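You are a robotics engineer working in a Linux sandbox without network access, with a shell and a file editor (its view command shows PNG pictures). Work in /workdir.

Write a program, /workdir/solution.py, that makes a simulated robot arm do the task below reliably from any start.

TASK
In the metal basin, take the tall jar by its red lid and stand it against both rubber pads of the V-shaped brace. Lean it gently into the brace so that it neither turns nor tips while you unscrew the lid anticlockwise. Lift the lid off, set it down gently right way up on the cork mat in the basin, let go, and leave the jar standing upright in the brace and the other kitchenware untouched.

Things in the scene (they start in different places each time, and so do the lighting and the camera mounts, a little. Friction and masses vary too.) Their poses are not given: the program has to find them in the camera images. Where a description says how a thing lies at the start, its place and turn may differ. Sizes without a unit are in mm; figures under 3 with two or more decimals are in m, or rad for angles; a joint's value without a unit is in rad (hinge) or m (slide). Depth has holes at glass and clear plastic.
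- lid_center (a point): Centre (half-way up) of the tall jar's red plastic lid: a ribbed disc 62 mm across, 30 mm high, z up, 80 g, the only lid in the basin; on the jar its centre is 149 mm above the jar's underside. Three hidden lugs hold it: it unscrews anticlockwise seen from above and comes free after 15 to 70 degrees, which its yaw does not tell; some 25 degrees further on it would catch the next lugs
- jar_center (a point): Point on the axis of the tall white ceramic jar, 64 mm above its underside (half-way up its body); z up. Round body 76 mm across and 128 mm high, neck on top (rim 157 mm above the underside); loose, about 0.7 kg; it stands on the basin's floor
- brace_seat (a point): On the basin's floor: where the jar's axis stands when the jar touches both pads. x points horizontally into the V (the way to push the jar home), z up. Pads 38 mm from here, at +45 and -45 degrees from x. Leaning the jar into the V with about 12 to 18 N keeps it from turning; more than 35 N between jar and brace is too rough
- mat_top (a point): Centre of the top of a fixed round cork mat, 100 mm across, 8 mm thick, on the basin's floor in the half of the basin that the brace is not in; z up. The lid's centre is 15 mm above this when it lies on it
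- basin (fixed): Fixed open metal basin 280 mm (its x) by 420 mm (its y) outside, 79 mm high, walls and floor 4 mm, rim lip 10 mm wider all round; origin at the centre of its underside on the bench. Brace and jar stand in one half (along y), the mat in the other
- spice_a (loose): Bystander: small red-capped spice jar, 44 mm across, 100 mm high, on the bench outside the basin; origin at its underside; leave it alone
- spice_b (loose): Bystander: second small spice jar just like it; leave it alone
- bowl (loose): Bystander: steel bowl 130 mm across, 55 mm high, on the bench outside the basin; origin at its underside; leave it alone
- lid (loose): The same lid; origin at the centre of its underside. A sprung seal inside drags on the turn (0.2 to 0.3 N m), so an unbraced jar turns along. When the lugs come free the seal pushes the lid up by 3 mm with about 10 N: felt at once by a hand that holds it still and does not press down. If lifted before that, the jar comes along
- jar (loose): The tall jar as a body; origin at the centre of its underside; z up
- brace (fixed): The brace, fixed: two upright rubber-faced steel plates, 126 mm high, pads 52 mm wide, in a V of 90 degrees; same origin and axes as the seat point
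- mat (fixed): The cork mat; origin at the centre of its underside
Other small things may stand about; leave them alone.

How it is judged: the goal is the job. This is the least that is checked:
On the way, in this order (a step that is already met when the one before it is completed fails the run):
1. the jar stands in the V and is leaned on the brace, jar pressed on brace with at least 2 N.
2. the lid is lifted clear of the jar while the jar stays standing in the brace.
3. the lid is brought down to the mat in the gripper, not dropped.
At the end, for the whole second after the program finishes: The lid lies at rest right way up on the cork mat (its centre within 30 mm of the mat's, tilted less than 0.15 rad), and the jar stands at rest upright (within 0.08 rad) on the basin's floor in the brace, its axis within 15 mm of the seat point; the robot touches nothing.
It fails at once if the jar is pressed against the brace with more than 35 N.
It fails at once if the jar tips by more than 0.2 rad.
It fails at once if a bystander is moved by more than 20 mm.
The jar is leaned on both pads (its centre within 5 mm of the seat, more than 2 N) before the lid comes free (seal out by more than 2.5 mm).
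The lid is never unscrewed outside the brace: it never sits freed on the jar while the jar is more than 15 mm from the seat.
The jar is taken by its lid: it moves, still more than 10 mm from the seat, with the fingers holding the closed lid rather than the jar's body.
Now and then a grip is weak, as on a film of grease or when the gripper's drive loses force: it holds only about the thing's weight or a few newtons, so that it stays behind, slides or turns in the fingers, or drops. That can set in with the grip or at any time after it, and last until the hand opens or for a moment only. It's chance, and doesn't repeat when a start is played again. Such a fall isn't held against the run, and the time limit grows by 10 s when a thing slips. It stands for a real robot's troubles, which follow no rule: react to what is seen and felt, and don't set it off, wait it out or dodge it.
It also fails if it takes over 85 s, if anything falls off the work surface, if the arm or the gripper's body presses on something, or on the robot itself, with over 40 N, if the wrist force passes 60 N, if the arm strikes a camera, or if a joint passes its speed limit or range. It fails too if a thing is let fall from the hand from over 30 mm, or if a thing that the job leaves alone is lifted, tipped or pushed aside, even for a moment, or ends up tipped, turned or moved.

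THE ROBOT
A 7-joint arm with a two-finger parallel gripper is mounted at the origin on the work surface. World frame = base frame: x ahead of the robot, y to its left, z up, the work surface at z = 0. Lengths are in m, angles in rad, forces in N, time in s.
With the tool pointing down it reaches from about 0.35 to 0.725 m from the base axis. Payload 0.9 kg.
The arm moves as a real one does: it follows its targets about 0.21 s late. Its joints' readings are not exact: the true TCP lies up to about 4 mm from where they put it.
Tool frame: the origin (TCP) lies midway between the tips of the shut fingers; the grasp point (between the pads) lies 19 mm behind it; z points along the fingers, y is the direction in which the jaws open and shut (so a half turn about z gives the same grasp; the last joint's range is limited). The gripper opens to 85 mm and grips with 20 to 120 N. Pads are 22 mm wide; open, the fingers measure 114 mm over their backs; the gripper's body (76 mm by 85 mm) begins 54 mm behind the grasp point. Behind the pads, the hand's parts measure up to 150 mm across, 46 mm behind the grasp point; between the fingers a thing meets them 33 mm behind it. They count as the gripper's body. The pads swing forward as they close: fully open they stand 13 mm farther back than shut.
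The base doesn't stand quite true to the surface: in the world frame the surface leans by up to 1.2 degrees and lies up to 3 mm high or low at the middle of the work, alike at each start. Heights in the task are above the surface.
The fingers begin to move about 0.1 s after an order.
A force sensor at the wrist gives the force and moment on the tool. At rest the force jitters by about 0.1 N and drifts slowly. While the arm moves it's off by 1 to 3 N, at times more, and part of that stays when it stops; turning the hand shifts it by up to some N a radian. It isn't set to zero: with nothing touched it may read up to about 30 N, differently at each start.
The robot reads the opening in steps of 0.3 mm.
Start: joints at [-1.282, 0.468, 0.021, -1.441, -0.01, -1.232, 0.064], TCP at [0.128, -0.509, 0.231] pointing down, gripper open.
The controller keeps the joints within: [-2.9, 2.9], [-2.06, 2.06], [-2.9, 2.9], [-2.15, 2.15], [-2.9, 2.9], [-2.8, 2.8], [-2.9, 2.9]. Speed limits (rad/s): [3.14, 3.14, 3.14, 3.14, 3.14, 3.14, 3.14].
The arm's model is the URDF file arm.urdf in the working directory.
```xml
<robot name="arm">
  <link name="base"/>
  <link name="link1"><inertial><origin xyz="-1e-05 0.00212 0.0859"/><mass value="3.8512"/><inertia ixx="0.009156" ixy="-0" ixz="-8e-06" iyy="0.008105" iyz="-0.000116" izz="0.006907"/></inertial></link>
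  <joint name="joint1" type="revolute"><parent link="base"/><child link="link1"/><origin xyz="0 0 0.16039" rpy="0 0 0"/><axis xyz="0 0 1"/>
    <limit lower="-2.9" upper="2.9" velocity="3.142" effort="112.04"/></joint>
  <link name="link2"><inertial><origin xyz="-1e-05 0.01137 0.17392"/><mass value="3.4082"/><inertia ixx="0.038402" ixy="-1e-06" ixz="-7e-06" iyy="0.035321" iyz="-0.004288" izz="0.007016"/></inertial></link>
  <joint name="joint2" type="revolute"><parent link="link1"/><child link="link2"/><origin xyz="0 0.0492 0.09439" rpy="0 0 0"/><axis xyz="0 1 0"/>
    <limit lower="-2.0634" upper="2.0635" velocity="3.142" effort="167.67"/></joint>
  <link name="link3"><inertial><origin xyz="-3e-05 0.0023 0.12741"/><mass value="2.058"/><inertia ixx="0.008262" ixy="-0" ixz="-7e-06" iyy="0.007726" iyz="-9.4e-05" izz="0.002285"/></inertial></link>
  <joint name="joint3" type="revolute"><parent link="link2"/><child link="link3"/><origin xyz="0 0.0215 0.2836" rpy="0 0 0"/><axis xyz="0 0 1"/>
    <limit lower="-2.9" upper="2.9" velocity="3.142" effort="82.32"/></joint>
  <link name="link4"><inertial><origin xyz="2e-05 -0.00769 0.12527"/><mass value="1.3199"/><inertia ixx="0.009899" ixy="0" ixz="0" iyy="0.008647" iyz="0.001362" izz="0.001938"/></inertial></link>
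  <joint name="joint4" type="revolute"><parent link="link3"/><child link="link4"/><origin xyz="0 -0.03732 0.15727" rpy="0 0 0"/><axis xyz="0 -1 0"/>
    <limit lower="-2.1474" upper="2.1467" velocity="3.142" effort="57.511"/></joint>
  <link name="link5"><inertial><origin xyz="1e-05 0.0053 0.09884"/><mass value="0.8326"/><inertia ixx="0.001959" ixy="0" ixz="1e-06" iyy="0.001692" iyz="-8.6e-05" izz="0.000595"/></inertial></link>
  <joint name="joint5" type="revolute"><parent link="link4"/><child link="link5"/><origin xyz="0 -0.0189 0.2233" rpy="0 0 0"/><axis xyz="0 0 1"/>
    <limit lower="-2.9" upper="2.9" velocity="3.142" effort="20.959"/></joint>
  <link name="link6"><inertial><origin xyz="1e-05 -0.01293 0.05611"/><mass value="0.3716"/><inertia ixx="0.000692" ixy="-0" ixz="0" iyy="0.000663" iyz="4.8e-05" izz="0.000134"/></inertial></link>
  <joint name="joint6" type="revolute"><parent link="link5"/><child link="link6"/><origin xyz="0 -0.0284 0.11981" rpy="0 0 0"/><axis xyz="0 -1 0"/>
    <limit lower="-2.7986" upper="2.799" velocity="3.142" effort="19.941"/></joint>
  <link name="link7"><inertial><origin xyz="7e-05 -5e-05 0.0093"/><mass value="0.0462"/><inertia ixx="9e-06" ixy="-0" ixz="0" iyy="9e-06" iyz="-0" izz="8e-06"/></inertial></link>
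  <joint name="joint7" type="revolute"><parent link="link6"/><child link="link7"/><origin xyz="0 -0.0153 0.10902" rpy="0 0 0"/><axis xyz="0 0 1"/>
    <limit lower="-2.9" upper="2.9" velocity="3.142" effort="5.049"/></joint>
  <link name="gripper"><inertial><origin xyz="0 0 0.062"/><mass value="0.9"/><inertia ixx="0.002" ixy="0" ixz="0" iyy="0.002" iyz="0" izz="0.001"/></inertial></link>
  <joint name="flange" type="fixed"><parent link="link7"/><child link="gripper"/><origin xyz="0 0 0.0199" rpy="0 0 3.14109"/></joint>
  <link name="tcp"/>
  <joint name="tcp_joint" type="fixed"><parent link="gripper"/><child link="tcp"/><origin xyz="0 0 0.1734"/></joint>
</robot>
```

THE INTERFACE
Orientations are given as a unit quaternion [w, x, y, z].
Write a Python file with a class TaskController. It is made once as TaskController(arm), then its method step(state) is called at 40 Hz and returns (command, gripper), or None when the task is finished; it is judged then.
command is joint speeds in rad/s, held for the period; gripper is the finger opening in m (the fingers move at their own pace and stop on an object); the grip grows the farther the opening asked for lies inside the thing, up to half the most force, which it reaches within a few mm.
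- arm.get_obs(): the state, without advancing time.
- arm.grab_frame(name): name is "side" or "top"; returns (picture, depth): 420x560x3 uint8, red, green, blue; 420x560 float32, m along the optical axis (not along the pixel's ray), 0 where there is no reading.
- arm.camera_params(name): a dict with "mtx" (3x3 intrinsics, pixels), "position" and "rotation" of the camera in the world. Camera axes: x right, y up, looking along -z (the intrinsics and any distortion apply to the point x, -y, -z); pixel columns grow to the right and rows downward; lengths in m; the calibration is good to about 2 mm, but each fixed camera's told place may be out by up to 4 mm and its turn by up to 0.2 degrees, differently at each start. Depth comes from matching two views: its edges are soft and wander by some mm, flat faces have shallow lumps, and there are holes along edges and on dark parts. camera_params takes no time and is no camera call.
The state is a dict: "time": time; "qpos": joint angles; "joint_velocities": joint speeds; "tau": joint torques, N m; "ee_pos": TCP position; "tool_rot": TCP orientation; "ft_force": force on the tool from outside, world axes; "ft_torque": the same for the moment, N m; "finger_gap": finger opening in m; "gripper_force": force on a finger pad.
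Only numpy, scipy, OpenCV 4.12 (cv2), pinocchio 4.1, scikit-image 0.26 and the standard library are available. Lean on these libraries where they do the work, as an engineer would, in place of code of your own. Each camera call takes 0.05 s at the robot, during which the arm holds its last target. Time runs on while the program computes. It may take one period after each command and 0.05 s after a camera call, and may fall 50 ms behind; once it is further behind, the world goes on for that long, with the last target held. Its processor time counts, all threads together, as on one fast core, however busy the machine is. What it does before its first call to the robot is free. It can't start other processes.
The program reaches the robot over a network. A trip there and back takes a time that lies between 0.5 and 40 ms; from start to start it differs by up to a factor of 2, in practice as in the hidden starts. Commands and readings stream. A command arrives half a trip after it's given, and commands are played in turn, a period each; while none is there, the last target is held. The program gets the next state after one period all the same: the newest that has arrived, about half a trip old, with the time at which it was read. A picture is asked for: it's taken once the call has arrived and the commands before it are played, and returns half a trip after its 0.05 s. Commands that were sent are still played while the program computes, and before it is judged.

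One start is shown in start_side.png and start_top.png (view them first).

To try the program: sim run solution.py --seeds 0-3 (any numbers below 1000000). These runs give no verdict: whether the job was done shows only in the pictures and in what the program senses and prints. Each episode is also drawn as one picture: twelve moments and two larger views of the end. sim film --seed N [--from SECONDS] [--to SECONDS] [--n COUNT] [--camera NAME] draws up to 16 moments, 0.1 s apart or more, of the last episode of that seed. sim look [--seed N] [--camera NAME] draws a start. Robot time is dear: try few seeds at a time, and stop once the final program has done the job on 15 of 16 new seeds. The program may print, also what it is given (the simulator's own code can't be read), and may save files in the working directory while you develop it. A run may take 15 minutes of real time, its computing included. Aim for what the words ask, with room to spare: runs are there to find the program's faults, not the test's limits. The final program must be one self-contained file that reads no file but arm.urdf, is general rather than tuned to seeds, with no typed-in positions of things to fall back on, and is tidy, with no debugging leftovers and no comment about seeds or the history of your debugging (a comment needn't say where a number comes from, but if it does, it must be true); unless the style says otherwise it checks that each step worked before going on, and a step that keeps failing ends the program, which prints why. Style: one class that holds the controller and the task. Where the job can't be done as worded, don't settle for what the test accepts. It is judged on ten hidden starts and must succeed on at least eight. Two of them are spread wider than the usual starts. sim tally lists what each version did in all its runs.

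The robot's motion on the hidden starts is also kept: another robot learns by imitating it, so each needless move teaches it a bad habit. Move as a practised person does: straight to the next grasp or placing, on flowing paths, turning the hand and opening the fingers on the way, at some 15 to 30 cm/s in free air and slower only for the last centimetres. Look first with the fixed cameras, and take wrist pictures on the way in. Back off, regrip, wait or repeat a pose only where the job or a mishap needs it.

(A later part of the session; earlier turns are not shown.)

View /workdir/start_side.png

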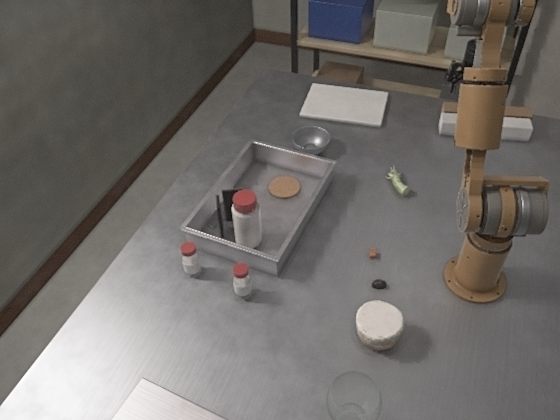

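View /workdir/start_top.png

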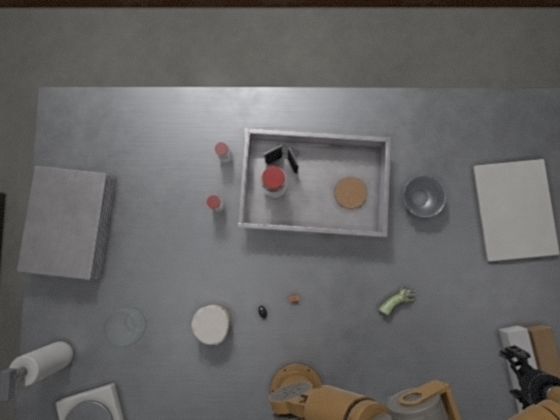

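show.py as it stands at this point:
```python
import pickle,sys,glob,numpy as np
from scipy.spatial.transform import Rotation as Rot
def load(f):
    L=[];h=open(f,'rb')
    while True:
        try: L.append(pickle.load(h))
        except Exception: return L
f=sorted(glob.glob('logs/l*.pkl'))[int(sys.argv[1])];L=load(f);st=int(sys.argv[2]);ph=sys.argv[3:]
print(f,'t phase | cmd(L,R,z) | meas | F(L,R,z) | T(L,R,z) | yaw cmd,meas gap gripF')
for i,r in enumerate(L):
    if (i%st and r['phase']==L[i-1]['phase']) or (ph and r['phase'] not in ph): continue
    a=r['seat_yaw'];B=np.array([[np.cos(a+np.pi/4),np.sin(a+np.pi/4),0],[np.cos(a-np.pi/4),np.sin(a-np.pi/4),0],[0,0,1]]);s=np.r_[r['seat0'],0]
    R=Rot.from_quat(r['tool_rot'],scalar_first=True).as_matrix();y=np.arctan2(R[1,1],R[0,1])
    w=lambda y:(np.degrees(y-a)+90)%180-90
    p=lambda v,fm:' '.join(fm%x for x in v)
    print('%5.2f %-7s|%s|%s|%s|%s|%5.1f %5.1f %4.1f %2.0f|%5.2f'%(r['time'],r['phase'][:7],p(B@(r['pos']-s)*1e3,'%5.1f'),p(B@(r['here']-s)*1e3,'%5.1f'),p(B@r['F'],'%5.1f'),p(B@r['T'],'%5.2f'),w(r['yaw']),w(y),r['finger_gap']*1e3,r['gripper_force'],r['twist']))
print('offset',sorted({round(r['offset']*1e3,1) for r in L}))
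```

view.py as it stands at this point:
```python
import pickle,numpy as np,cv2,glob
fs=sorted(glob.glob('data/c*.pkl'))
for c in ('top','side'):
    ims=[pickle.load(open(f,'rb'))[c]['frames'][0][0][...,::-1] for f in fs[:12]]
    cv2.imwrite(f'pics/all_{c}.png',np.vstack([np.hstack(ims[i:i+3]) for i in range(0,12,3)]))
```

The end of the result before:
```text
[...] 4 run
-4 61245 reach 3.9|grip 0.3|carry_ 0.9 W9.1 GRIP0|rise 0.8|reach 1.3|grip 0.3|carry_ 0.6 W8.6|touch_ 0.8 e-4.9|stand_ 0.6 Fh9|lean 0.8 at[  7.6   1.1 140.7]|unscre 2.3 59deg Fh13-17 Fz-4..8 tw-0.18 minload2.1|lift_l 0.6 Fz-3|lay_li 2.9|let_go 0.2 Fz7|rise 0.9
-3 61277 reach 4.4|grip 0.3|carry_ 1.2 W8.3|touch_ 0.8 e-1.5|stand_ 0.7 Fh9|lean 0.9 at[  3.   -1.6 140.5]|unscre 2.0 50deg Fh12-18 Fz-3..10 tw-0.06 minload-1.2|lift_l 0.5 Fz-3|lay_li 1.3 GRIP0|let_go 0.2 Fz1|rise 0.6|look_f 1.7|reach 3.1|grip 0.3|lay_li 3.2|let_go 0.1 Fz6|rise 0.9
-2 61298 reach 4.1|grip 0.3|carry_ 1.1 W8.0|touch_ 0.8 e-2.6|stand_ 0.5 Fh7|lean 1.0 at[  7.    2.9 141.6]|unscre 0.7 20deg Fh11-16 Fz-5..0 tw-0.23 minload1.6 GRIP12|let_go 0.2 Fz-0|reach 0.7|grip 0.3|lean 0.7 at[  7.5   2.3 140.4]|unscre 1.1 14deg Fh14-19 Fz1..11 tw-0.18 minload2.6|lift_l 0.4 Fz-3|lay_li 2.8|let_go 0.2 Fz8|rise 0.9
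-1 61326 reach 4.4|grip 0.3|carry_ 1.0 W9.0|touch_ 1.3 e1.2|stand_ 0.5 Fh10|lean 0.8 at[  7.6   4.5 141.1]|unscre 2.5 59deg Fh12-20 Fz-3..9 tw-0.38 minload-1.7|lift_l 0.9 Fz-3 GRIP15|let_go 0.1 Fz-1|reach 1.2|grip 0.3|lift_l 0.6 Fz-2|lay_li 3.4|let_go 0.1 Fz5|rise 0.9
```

```bash
cd /workdir; sim film --seed 13 --from 11.3 --to 22.5 --n 16; python show.py -1 3 lift_lid let_go reach grip | tail -n +56 | head -60
```

View /workdir/pics/film_32_13.png

```text
picture: /workdir/pics/part_2_13.png
 4.29 reach  |-26.7 -45.5 139.0|-26.3 -45.2 144.8|  8.0   3.4  -3.3| 0.08 -0.09  0.11|-30.0 -30.0 85.1  0| 0.11
 4.37 reach  |-26.7 -45.5 139.0|-26.3 -45.1 142.6|  8.6   3.3  -3.5| 0.09 -0.10  0.10|-30.0 -30.0 85.1  0| 0.11
 4.42 grip   |-26.7 -45.5 139.0|-26.3 -45.1 141.8|  8.5   3.2  -3.7| 0.08 -0.09  0.11|-30.0 -30.0 85.1  0| 0.10
 4.44 grip   |-26.7 -45.5 139.0|-26.2 -45.1 141.5|  8.6   3.4  -3.3| 0.09 -0.10  0.11|-30.0 -30.0 85.1  0| 0.11
 4.52 grip   |-26.7 -45.5 139.0|-26.2 -45.1 140.8|  8.2   3.4  -2.5| 0.08 -0.09  0.10|-30.0 -30.0 85.1  0| 0.10
 4.59 grip   |-26.7 -45.5 139.0|-26.3 -45.1 140.4| -0.0  -0.1   0.3| 0.00 -0.01 -0.00|-30.0 -30.0 78.2  0|-0.00
 4.67 grip   |-26.7 -45.5 139.0|-26.3 -45.2 140.2| -0.2   0.1  -0.0|-0.00 -0.00 -0.00|-30.0 -30.0 68.1  0|-0.00
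10.84 lift_li| 10.4   2.4 145.8|  7.4   3.7 144.7|-12.7 -11.3   4.2| 2.00 -2.59 -0.33| 29.4  27.9 60.6 69|-0.31
10.89 lift_li|  8.9   2.5 146.1|  7.4   3.7 144.9|-11.5  -9.8   1.9| 1.75 -2.29 -0.32| 29.4  28.3 60.6 69|-0.30
10.97 lift_li|  6.1   2.6 146.8|  7.3   3.6 145.0| -8.3  -7.5  -0.4| 1.31 -1.70 -0.29| 29.4  28.7 60.6 68|-0.29
11.04 lift_li|  5.5   2.1 149.8|  7.3   3.5 145.1| -7.0  -5.5  -2.1| 1.01 -1.38 -0.25| 29.4  29.0 60.6 68|-0.26
11.12 lift_li|  5.0   1.8 152.8|  7.2   3.4 145.6| -5.2  -2.9  -2.5| 0.52 -0.99 -0.19| 29.4  29.2 60.6 68|-0.20
11.19 lift_li|  4.7   1.6 155.8|  7.2   3.3 147.6| -4.1  -1.6  -2.2| 0.29 -0.71 -0.19| 29.4  29.3 61.0 43|-0.17
11.27 lift_li|  4.4   1.4 158.8|  7.2   3.4 150.3| -3.8  -0.9  -1.9| 0.23 -0.67 -0.19| 29.4  29.4 61.9 15|-0.18
11.34 lift_li|  4.3   1.4 143.6|  7.2   3.4 153.2| -2.9  -1.1  -1.1| 0.22 -0.53 -0.19| 29.4  29.5 61.9 15|-0.18
11.42 lift_li|  4.3   1.4 143.6|  6.9   3.1 155.6| -0.5  -1.0   0.1| 0.11 -0.21 -0.19| 29.4  29.5 61.9 15|-0.18
11.49 lift_li|  4.3   1.4 143.6|  5.8   2.5 153.1| -2.3  -2.8   2.5| 0.39 -0.50 -0.20| 29.4  29.5 61.9 16|-0.18
11.57 lift_li|  4.3   1.4 143.6|  5.1   2.2 150.1| -1.6  -0.4  -0.3| 0.14 -0.27 -0.19| 29.4  29.5 61.9 15|-0.18
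11.64 lift_li|  4.3   1.4 143.6|  5.0   2.2 148.4| -0.3  -0.5  -0.6| 0.06 -0.13 -0.18| 29.4  29.5 61.9 15|-0.18
11.72 lift_li|  4.3   1.4 143.6|  5.0   2.3 147.6| -0.6  -0.1  -0.5| 0.04 -0.12 -0.18| 29.4  29.4 61.9 15|-0.18
11.77 let_go |  5.2   1.1 147.3|  5.2   1.1 147.3| -0.8  -0.2  -1.0| 0.02 -0.10 -0.18| 29.4  29.4 61.9 15|-0.18
11.79 let_go |  5.2   1.1 147.3|  5.2   1.1 147.2| -0.8  -0.0  -0.8| 0.01 -0.09 -0.18| 29.4  29.4 61.9 15|-0.18
11.87 let_go |  5.2   1.1 147.3|  5.2   1.1 146.9| -0.2  -0.4  -0.7|-0.02 -0.07 -0.19| 29.4  29.4 61.9 15|-0.18
11.92 reach  |  5.3   1.1 147.3|  5.1   1.1 146.6| -0.2  -0.2  -0.1|-0.05 -0.03 -0.18| 29.3  29.4 65.5  0|-0.18
11.94 reach  |  5.3   1.1 147.3|  5.1   1.1 146.5| -0.2  -0.2  -0.5|-0.05 -0.04 -0.18| 28.9  29.4 69.1  0|-0.18
12.02 reach  |  5.3   1.2 147.0|  4.9   1.1 146.9| -0.7  -0.3   0.1|-0.05 -0.04 -0.17| 26.6  29.4 79.2  0|-0.17
12.09 reach  |  5.3   1.3 146.6|  5.1   1.3 147.4| -0.5  -0.3   0.1|-0.05 -0.03 -0.17| 22.5  29.1 84.8  0|-0.17
12.17 reach  |  5.4   1.5 146.0|  5.2   1.5 147.6|  0.0  -0.7  -0.2|-0.05 -0.04 -0.16| 17.1  27.8 85.1  0|-0.17
12.24 reach  |  5.5   1.7 145.2|  5.3   1.6 147.5|  1.4  -1.3  -0.1|-0.05 -0.04 -0.17| 10.8  25.3 85.1  0|-0.17
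12.32 reach  |  5.6   2.0 144.2|  5.3   1.7 147.1|  0.5  -0.2   0.2|-0.04 -0.03 -0.14|  4.0  21.6 85.1  0|-0.16
12.39 reach  |  5.8   2.2 143.4|  5.3   1.8 146.6| -0.1  -1.5  -0.9|-0.04 -0.03 -0.14| -3.1  16.7 85.1  0|-0.14
12.47 reach  |  5.9   2.4 142.6|  5.2   1.8 145.9| -1.0   0.2   0.1|-0.03 -0.04 -0.12|-10.1  11.0 85.1  0|-0.13
12.54 reach  |  6.0   2.6 141.9|  5.0   1.8 145.1| -0.9   1.4  -0.3|-0.02 -0.03 -0.11|-16.5   4.8 85.1  0|-0.11
12.62 reach  |  6.0   2.8 141.3|  4.9   1.8 144.3| -0.6  -1.0   1.3|-0.02 -0.02 -0.09|-22.1  -1.8 85.1  0|-0.09
12.69 reach  |  6.1   3.0 140.7|  5.0   2.0 143.5|  0.2   1.1   1.3|-0.02 -0.01 -0.07|-26.4  -8.3 85.1  0|-0.07
12.77 reach  |  6.2   3.1 140.2|  5.1   2.2 142.8|  1.8   0.6   0.7|-0.01 -0.01 -0.05|-29.2 -14.3 85.1  0|-0.05
12.84 reach  |  6.2   3.2 139.8|  5.2   2.4 142.2|  0.5   0.7   0.4|-0.01 -0.01 -0.03|-30.0 -19.6 85.1  0|-0.03
12.92 reach  |  6.3   3.3 139.4|  5.3   2.6 141.6| -0.1  -1.0  -0.2|-0.00 -0.01 -0.01|-30.0 -23.6 85.1  0|-0.02
12.99 reach  |  6.3   3.4 139.1|  5.3   2.7 141.1|  0.5  -1.0   0.4|-0.01  0.00 -0.01|-30.0 -26.4 85.1  0|-0.01
13.07 reach  |  6.3   3.5 139.0|  5.4   2.8 140.6|  0.3  -0.8  -0.9| 0.01 -0.01  0.00|-30.0 -28.0 85.1  0|-0.01
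13.09 grip   |  6.3   3.5 139.0|  5.5   2.9 140.5| -0.0  -0.6  -0.2| 0.00 -0.01  0.00|-30.0 -28.4 85.1  0|-0.00
13.14 grip   |  6.3   3.5 139.0|  5.6   3.1 140.3|  0.2   0.0   0.3|-0.00 -0.01 -0.01|-30.0 -28.9 85.1  0|-0.00
13.22 grip   |  6.3   3.5 139.0|  5.9   3.4 140.0| -0.0   0.1   0.0|-0.01  0.01 -0.00|-30.0 -29.4 84.4  0| 0.00
13.29 grip   |  6.3   3.5 139.0|  6.0   3.5 139.9| -0.4   0.0  -0.0| 0.00  0.00 -0.00|-30.0 -29.7 75.0  0| 0.00
13.37 grip   |  6.3   3.5 139.0|  6.1   3.6 139.8| -0.1  -0.3   1.5| 0.31 -0.07  0.00|-30.0 -29.9 64.5  1| 0.00
13.39 lift_li|  6.3   3.4 139.2|  6.3   3.5 140.0| -1.9  -4.8   9.7| 0.94 -0.42  0.01|-30.0 -29.9 61.0 53| 0.01
13.44 lift_li|  6.2   3.3 140.4|  6.5   3.8 140.3| -3.0  -2.2   7.8| 0.64 -0.49  0.01|-30.0 -29.9 61.0 63| 0.01
13.52 lift_li|  6.0   3.2 143.0|  6.6   3.8 140.4| -3.4  -3.0   6.5| 0.67 -0.54  0.02|-30.0 -30.0 61.0 63| 0.01
13.59 lift_li|  5.8   3.0 146.0|  6.6   3.8 140.4| -2.8  -2.3   4.1| 0.52 -0.44  0.01|-30.0 -30.0 61.0 64| 0.02
13.67 lift_li|  5.6   2.8 149.0|  6.4   3.6 140.5| -1.5  -0.5  -1.4| 0.16 -0.21  0.00|-30.0 -30.0 61.0 65| 0.00
13.74 lift_li|  5.5   2.8 152.0|  6.2   3.5 141.2| -0.8   0.6  -1.4| 0.01  0.01  0.00|-30.0 -30.0 61.0 65|-0.00
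13.82 lift_li|  5.5   2.9 155.0|  5.9   3.2 143.1| -0.3   0.2  -1.9| 0.01 -0.01  0.01|-30.0 -30.0 61.0 65| 0.01
13.89 lift_li|  5.4   2.9 158.0|  5.7   3.2 146.5| -1.3   0.7  -1.2| 0.01  0.01  0.00|-30.0 -30.0 61.0 65| 0.00
13.97 lift_li|  5.4   2.9 161.0|  5.8   3.3 150.4| -0.3   0.8  -0.5| 0.00  0.01 -0.01|-30.0 -30.0 61.0 65|-0.00
17.39 let_go |-196.5  89.2  10.6|-196.5  89.2  10.6| -0.2  -0.4   2.9| 0.20 -0.04  0.00|-30.0 -30.0 61.0 65| 0.00
17.42 let_go |-196.5  89.2  10.6|-196.5  89.2  10.6| -0.6  -1.0   3.7| 0.30 -0.11 -0.01|-30.0 -30.0 61.0 65|-0.00
17.49 let_go |-196.5  89.2  10.6|-196.5  89.2  10.5| -0.9  -1.2   5.2| 0.38 -0.15 -0.00|-30.0 -30.0 61.0 66| 0.00
offset [0.0, np.float64(1.2)]
```

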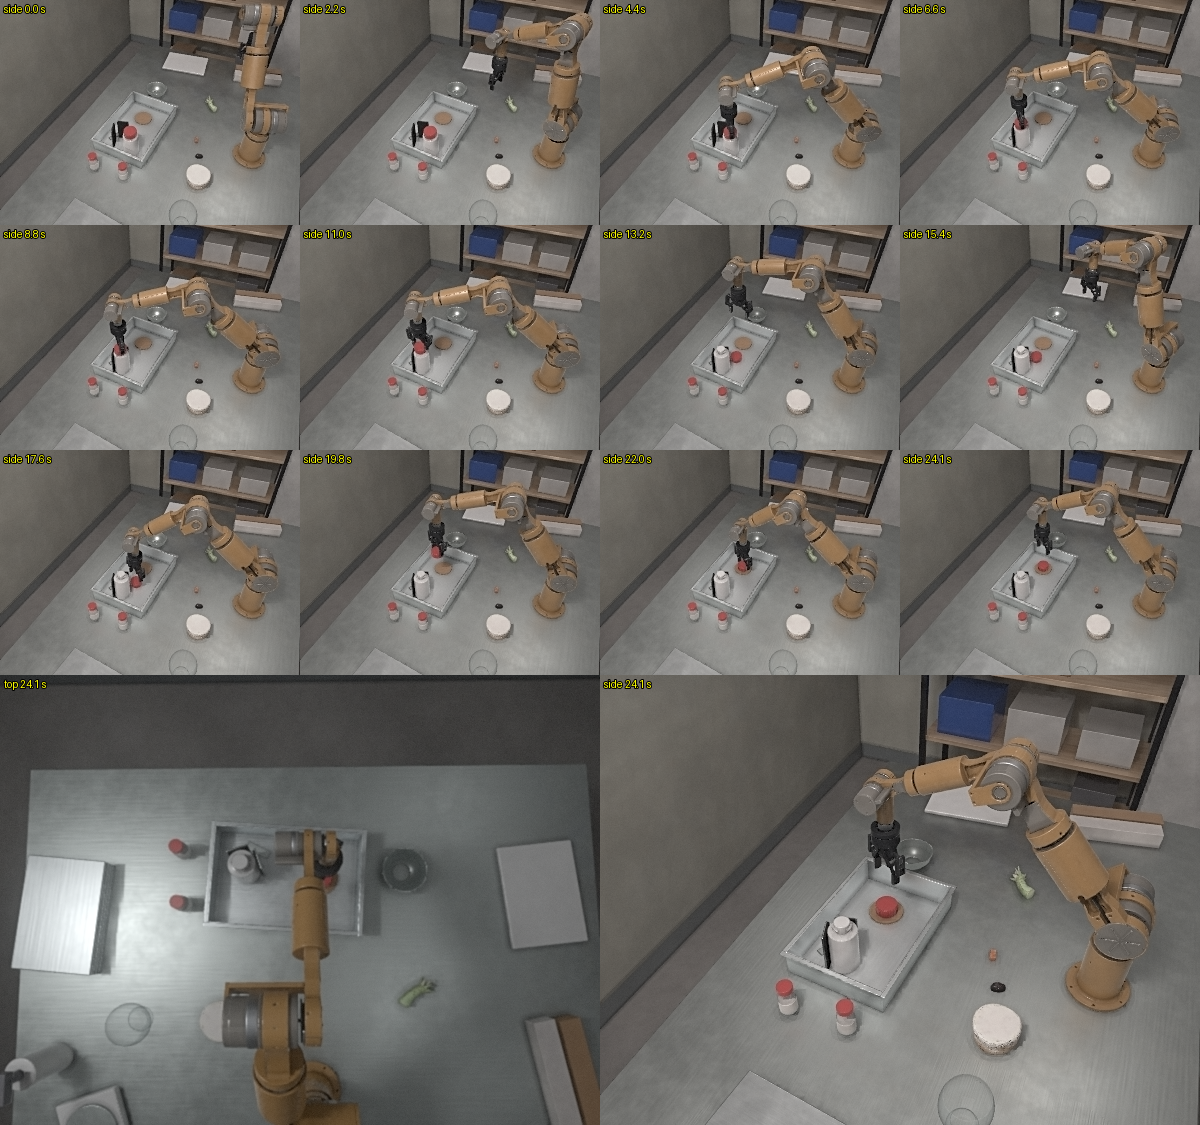

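```bash
cd /workdir; python show.py -2 3 grip stand_jar lean unscrew | head -45
cat > ptest2.py <<'E'
import pickle,glob,time,sys,copy
exec(open('solution.py').read())
np.set_printoptions(precision=3,suppress=True,linewidth=200)
class A:
    g=np.ones(3);off=0
    def __init__(s,D): s.D=D
    def grab_frame(s,n):
        im,d=s.D[n]['frames'][0];return np.clip(im*s.g+s.off,0,255).astype('u1'),d
    def camera_params(s,n): return s.D[n]['par']
for f in sorted(glob.glob('data/c*.pkl')):
    a=A(pickle.load(open(f,'rb')));c=TaskController(a);l0=c._survey();m0=c.mat;b0=c.basin
    out=[]
    for g,off in(([1.12,1,.85],0),([.88,1,1.12],0),([.4,.4,.4],0),([1.7,1.7,1.7],0),([.8,.8,.8],60),([1.1,.95,1],0)):
        a.g=np.array(g);a.off=off;c=TaskController(a)
        try: l=c._survey();out.append('%.1f/%.1f'%(np.linalg.norm(l-l0)*1e3,np.linalg.norm(c.mat-m0)*1e3))
        except Failure as e: out.append(str(e)[:14])
    print(f[-7:-4],b0.centre,'%.1f'%(np.degrees(np.arctan2(*b0.axes[0,::-1]))),out)
E
python ptest2.py
```

```text
logs/l1799214161298.pkl t phase | cmd(L,R,z) | meas | F(L,R,z) | T(L,R,z) | yaw cmd,meas gap gripF
 4.09 grip   |-27.3 -57.0 139.0|-26.6 -56.8 141.7| -3.6   0.5   4.8|-0.10 -0.02 -0.07|-30.0 -30.0 85.1  0|-0.07
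 4.14 grip   |-27.3 -57.0 139.0|-26.6 -56.8 141.1| -3.9   0.6   5.1|-0.09 -0.01 -0.06|-30.0 -30.0 85.1  0|-0.06
 4.22 grip   |-27.3 -57.0 139.0|-26.6 -56.8 140.6|  0.0  -0.1  -0.2| 0.00  0.00  0.00|-30.0 -30.0 85.1  0| 0.00
 4.29 grip   |-27.3 -57.0 139.0|-26.7 -56.8 140.2| -0.0  -0.2   0.3|-0.00  0.01 -0.00|-30.0 -30.0 76.3  0|-0.00
 4.37 grip   |-27.3 -57.0 139.0|-26.3 -56.0 140.2|  1.5   4.0   3.3|-0.66  0.23 -0.01|-30.0 -29.9 65.9  2|-0.01
 6.37 stand_j|  6.9   2.9 145.9|  5.5   1.8 147.2| -3.2  -6.6  -4.4| 1.36 -0.71  0.01|-30.0 -30.0 60.3 67|-0.01
 6.39 stand_j|  6.9   2.8 145.2|  5.6   1.9 147.2| -3.6  -5.4  -4.4| 1.26 -0.77  0.01|-30.0 -29.9 60.3 67|-0.01
 6.47 stand_j|  6.7   2.6 142.9|  6.1   2.2 147.1| -4.2  -4.6  -3.8| 1.01 -0.95  0.02|-30.0 -29.9 60.3 67|-0.01
 6.54 stand_j|  6.6   2.5 140.7|  6.1   2.2 146.9| -4.1  -4.6  -3.4| 0.94 -0.90  0.03|-30.0 -29.9 60.3 67| 0.00
 6.62 stand_j|  6.5   2.3 139.1|  6.3   2.2 146.6| -4.5  -4.6  -3.2| 0.94 -1.03  0.02|-30.0 -29.9 60.3 67| 0.01
 6.69 stand_j|  6.3   2.2 138.7|  6.8   2.4 145.6| -5.6  -3.2  -2.9| 0.69 -1.15  0.03|-30.0 -29.9 60.3 67| 0.00
 6.77 stand_j|  6.1   2.2 138.3|  6.6   2.4 143.8| -5.1  -3.0  -4.7| 0.49 -1.02  0.03|-30.0 -29.9 60.3 67| 0.02
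 6.84 stand_j|  5.9   2.1 137.9|  6.6   2.4 142.3| -4.1  -2.3  -5.2| 0.37 -0.90  0.02|-30.0 -29.9 60.3 67| 0.02
 6.92 stand_j|  5.8   2.2 137.6|  6.5   2.4 141.5| -5.4  -2.5  -0.3| 0.50 -1.09  0.03|-30.0 -29.9 60.3 67| 0.02
 6.94 lean   |  6.0   2.4 137.6|  6.6   2.4 141.4| -5.4  -2.6   1.9| 0.51 -1.05  0.02|-30.0 -29.9 60.3 68| 0.02
 6.99 lean   |  6.3   2.7 137.7|  6.7   2.4 141.4| -5.9  -2.6   3.5| 0.55 -1.19  0.03|-30.0 -29.9 60.3 68| 0.01
 7.07 lean   |  6.7   3.2 138.1|  6.8   2.5 141.3| -6.4  -3.0   5.9| 0.68 -1.31  0.04|-30.0 -29.9 60.3 68| 0.02
 7.14 lean   |  7.1   3.7 138.6|  6.8   2.5 141.3| -6.4  -2.9   5.9| 0.69 -1.34  0.04|-30.0 -29.9 60.3 68| 0.03
 7.22 lean   |  7.4   4.2 139.2|  6.8   2.5 141.3| -6.3  -3.5   5.9| 0.82 -1.31  0.05|-30.0 -29.9 60.3 68| 0.03
 7.29 lean   |  7.8   4.6 139.7|  6.8   2.5 141.3| -6.0  -4.8   6.4| 1.07 -1.24  0.07|-30.0 -30.0 60.3 68| 0.04
 7.37 lean   |  8.2   4.9 140.3|  6.8   2.6 141.3| -6.8  -6.1   6.6| 1.32 -1.38  0.05|-30.0 -30.0 60.3 68| 0.03
 7.44 lean   |  8.6   5.1 140.8|  6.8   2.7 141.3| -6.6  -7.3   4.6| 1.45 -1.33  0.03|-30.0 -29.9 60.3 68| 0.02
 7.52 lean   |  9.0   5.3 141.2|  6.8   2.7 141.4| -6.7  -8.1   3.0| 1.54 -1.33  0.01|-30.0 -29.9 60.3 68|-0.01
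 7.59 lean   |  9.3   5.4 141.4|  6.8   2.7 141.4| -6.9  -8.4   1.6| 1.60 -1.34  0.01|-30.0 -29.9 60.3 68|-0.02
 7.67 lean   |  9.7   5.5 141.6|  6.9   2.8 141.4| -7.2  -8.8   0.5| 1.66 -1.38  0.01|-30.0 -29.9 60.3 68|-0.02
 7.74 lean   | 10.0   5.5 141.7|  6.9   2.8 141.5| -7.6  -8.9  -0.4| 1.70 -1.42  0.01|-30.0 -29.9 60.3 67|-0.02
 7.82 lean   | 10.3   5.6 141.7|  6.9   2.8 141.5| -7.8  -9.0  -0.8| 1.73 -1.50  0.02|-30.0 -29.9 60.3 67|-0.02
 7.89 lean   | 10.5   5.6 141.8|  6.9   2.9 141.5| -8.3  -8.8  -0.8| 1.76 -1.61  0.02|-30.0 -29.9 60.3 67|-0.02
 7.97 lean   | 10.8   5.7 141.8|  7.0   2.9 141.6| -9.0  -9.3  -0.9| 1.79 -1.69  0.02|-30.0 -29.9 60.3 67|-0.02
 8.02 unscrew| 10.9   5.7 141.8|  7.0   2.9 141.6| -9.3  -9.5  -0.7| 1.82 -1.76  0.01|-29.3 -29.9 60.3 67|-0.02
 8.04 unscrew| 10.9   5.7 141.8|  7.0   2.9 141.6| -9.5  -9.5  -0.5| 1.82 -1.79  0.02|-28.6 -29.9 60.3 67|-0.02
 8.12 unscrew| 11.1   5.7 142.0|  7.1   2.9 141.6| -9.9  -9.8  -0.4| 1.85 -1.87 -0.01|-26.4 -29.8 60.3 67|-0.03
 8.19 unscrew| 11.2   5.6 142.1|  7.2   2.9 141.6| -9.7  -9.3   0.1| 1.85 -1.85 -0.06|-24.3 -29.3 60.3 67|-0.09
 8.27 unscrew| 11.3   5.6 142.2|  7.5   2.7 141.6| -9.3 -10.4  -0.7| 1.98 -1.78 -0.13|-22.1 -28.1 60.3 67|-0.14
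 8.34 unscrew| 11.5   5.5 142.3|  7.7   2.6 141.7| -9.8 -11.0  -1.8| 2.09 -1.76 -0.19|-20.0 -26.5 60.3 67|-0.22
 8.42 unscrew| 11.6   5.4 142.3|  7.8   2.5 141.7|-10.1 -10.7  -1.3| 2.10 -1.79 -0.21|-17.8 -24.7 60.3 67|-0.25
 8.49 unscrew| 11.8   5.4 142.4|  7.8   2.4 141.7| -9.5 -10.2  -0.9| 2.09 -1.84 -0.20|-15.7 -22.7 60.3 67|-0.24
 8.57 unscrew| 11.9   5.3 142.5|  7.8   2.4 141.8|-10.2 -10.6  -1.8| 2.10 -1.89 -0.20|-13.5 -20.6 60.3 67|-0.24
 8.64 unscrew| 12.0   5.2 142.5|  7.9   2.4 141.7| -6.9  -8.7  -5.0| 1.68 -1.42 -0.22|-11.4 -18.5 61.6 19|-0.25
 8.72 unscrew| 12.3   5.2 142.4|  8.3   2.3 141.7| -8.3 -11.2  -1.5| 2.06 -1.72 -0.20| -9.2 -16.4 61.9 12|-0.24
 9.59 grip   |  6.6   2.4 139.0|  7.5   4.6 140.2| -0.1   0.0  -0.2|-0.00 -0.01 -0.00|-30.0 -29.7 85.1  0| 0.00
 9.62 grip   |  6.6   2.4 139.0|  7.4   4.4 140.0| -0.2  -0.2  -0.1| 0.00 -0.00  0.00|-30.0 -29.8 85.1  0|-0.00
 9.69 grip   |  6.6   2.4 139.0|  7.2   3.8 139.7|  0.1  -0.1  -0.1| 0.00  0.01  0.00|-30.0 -29.9 85.1  0|-0.00
 9.77 grip   |  6.6   2.4 139.0|  7.1   3.4 139.5|  0.0   0.3  -0.0| 0.00 -0.00 -0.00|-30.0 -30.0 79.5  0|-0.00
c00 [ 0.628 -0.032] 171.7 ['the cork mat i', 'the cork mat i', '0.3/0.4', '0.2/0.3', 'the cork mat i', '2.8/2.8']
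c01 [ 0.607 -0.058] 172.5 ['the cork mat i', 'the cork mat i', '0.2/0.7', '0.5/0.3', 'the cork mat i', '2.2/2.1']
c02 [0.632 0.103] 7.7 ['the cork mat i', 'the cork mat i', '0.0/0.3', '0.9/0.3', '0.2/0.1', '3.3/2.4']
c03 [ 0.651 -0.116] 1.5 ['0.2/240.4', 'the cork mat i', '0.2/0.5', '0.2/0.2', 'the cork mat i', 'no jar with a ']
c04 [0.647 0.003] 173.2 ['0.4/216.0', 'the cork mat i', '0.1/0.9', '0.2/0.9', 'the cork mat i', '2.3/1.5']
c05 [ 0.566 -0.023] 176.2 ['0.1/0.9', 'the cork mat i', '0.3/0.7', '0.5/0.2', 'the cork mat i', '1.0/0.5']
c06 [ 0.661 -0.037] 178.1 ['0.3/3.1', 'the cork mat i', '0.4/0.5', '0.2/0.1', 'the cork mat i', '1.6/1.9']
c07 [0.499 0.108] 175.5 ['0.1/234.6', 'the cork mat i', '0.4/0.5', '0.2/0.6', 'the cork mat i', '1.5/1.4']
c08 [ 0.516 -0.024] 4.7 ['0.2/0.3', 'the cork mat i', '0.3/0.2', '0.1/0.2', 'the cork mat i', '2.0/2.6']
c09 [ 0.66  -0.105] 4.5 ['the cork mat i', 'the cork mat i', '0.3/0.3', '0.1/0.5', '2.1/3.4', '2.2/2.6']
c10 [ 0.613 -0.106] 173.9 ['0.2/1.8', 'the cork mat i', '0.1/0.8', '0.2/0.7', 'the cork mat i', '1.0/1.3']
c11 [ 0.642 -0.019] 172.0 ['the cork mat i', 'the cork mat i', '0.2/0.6', '0.1/0.2', 'the cork mat i', '3.3/2.2']
```

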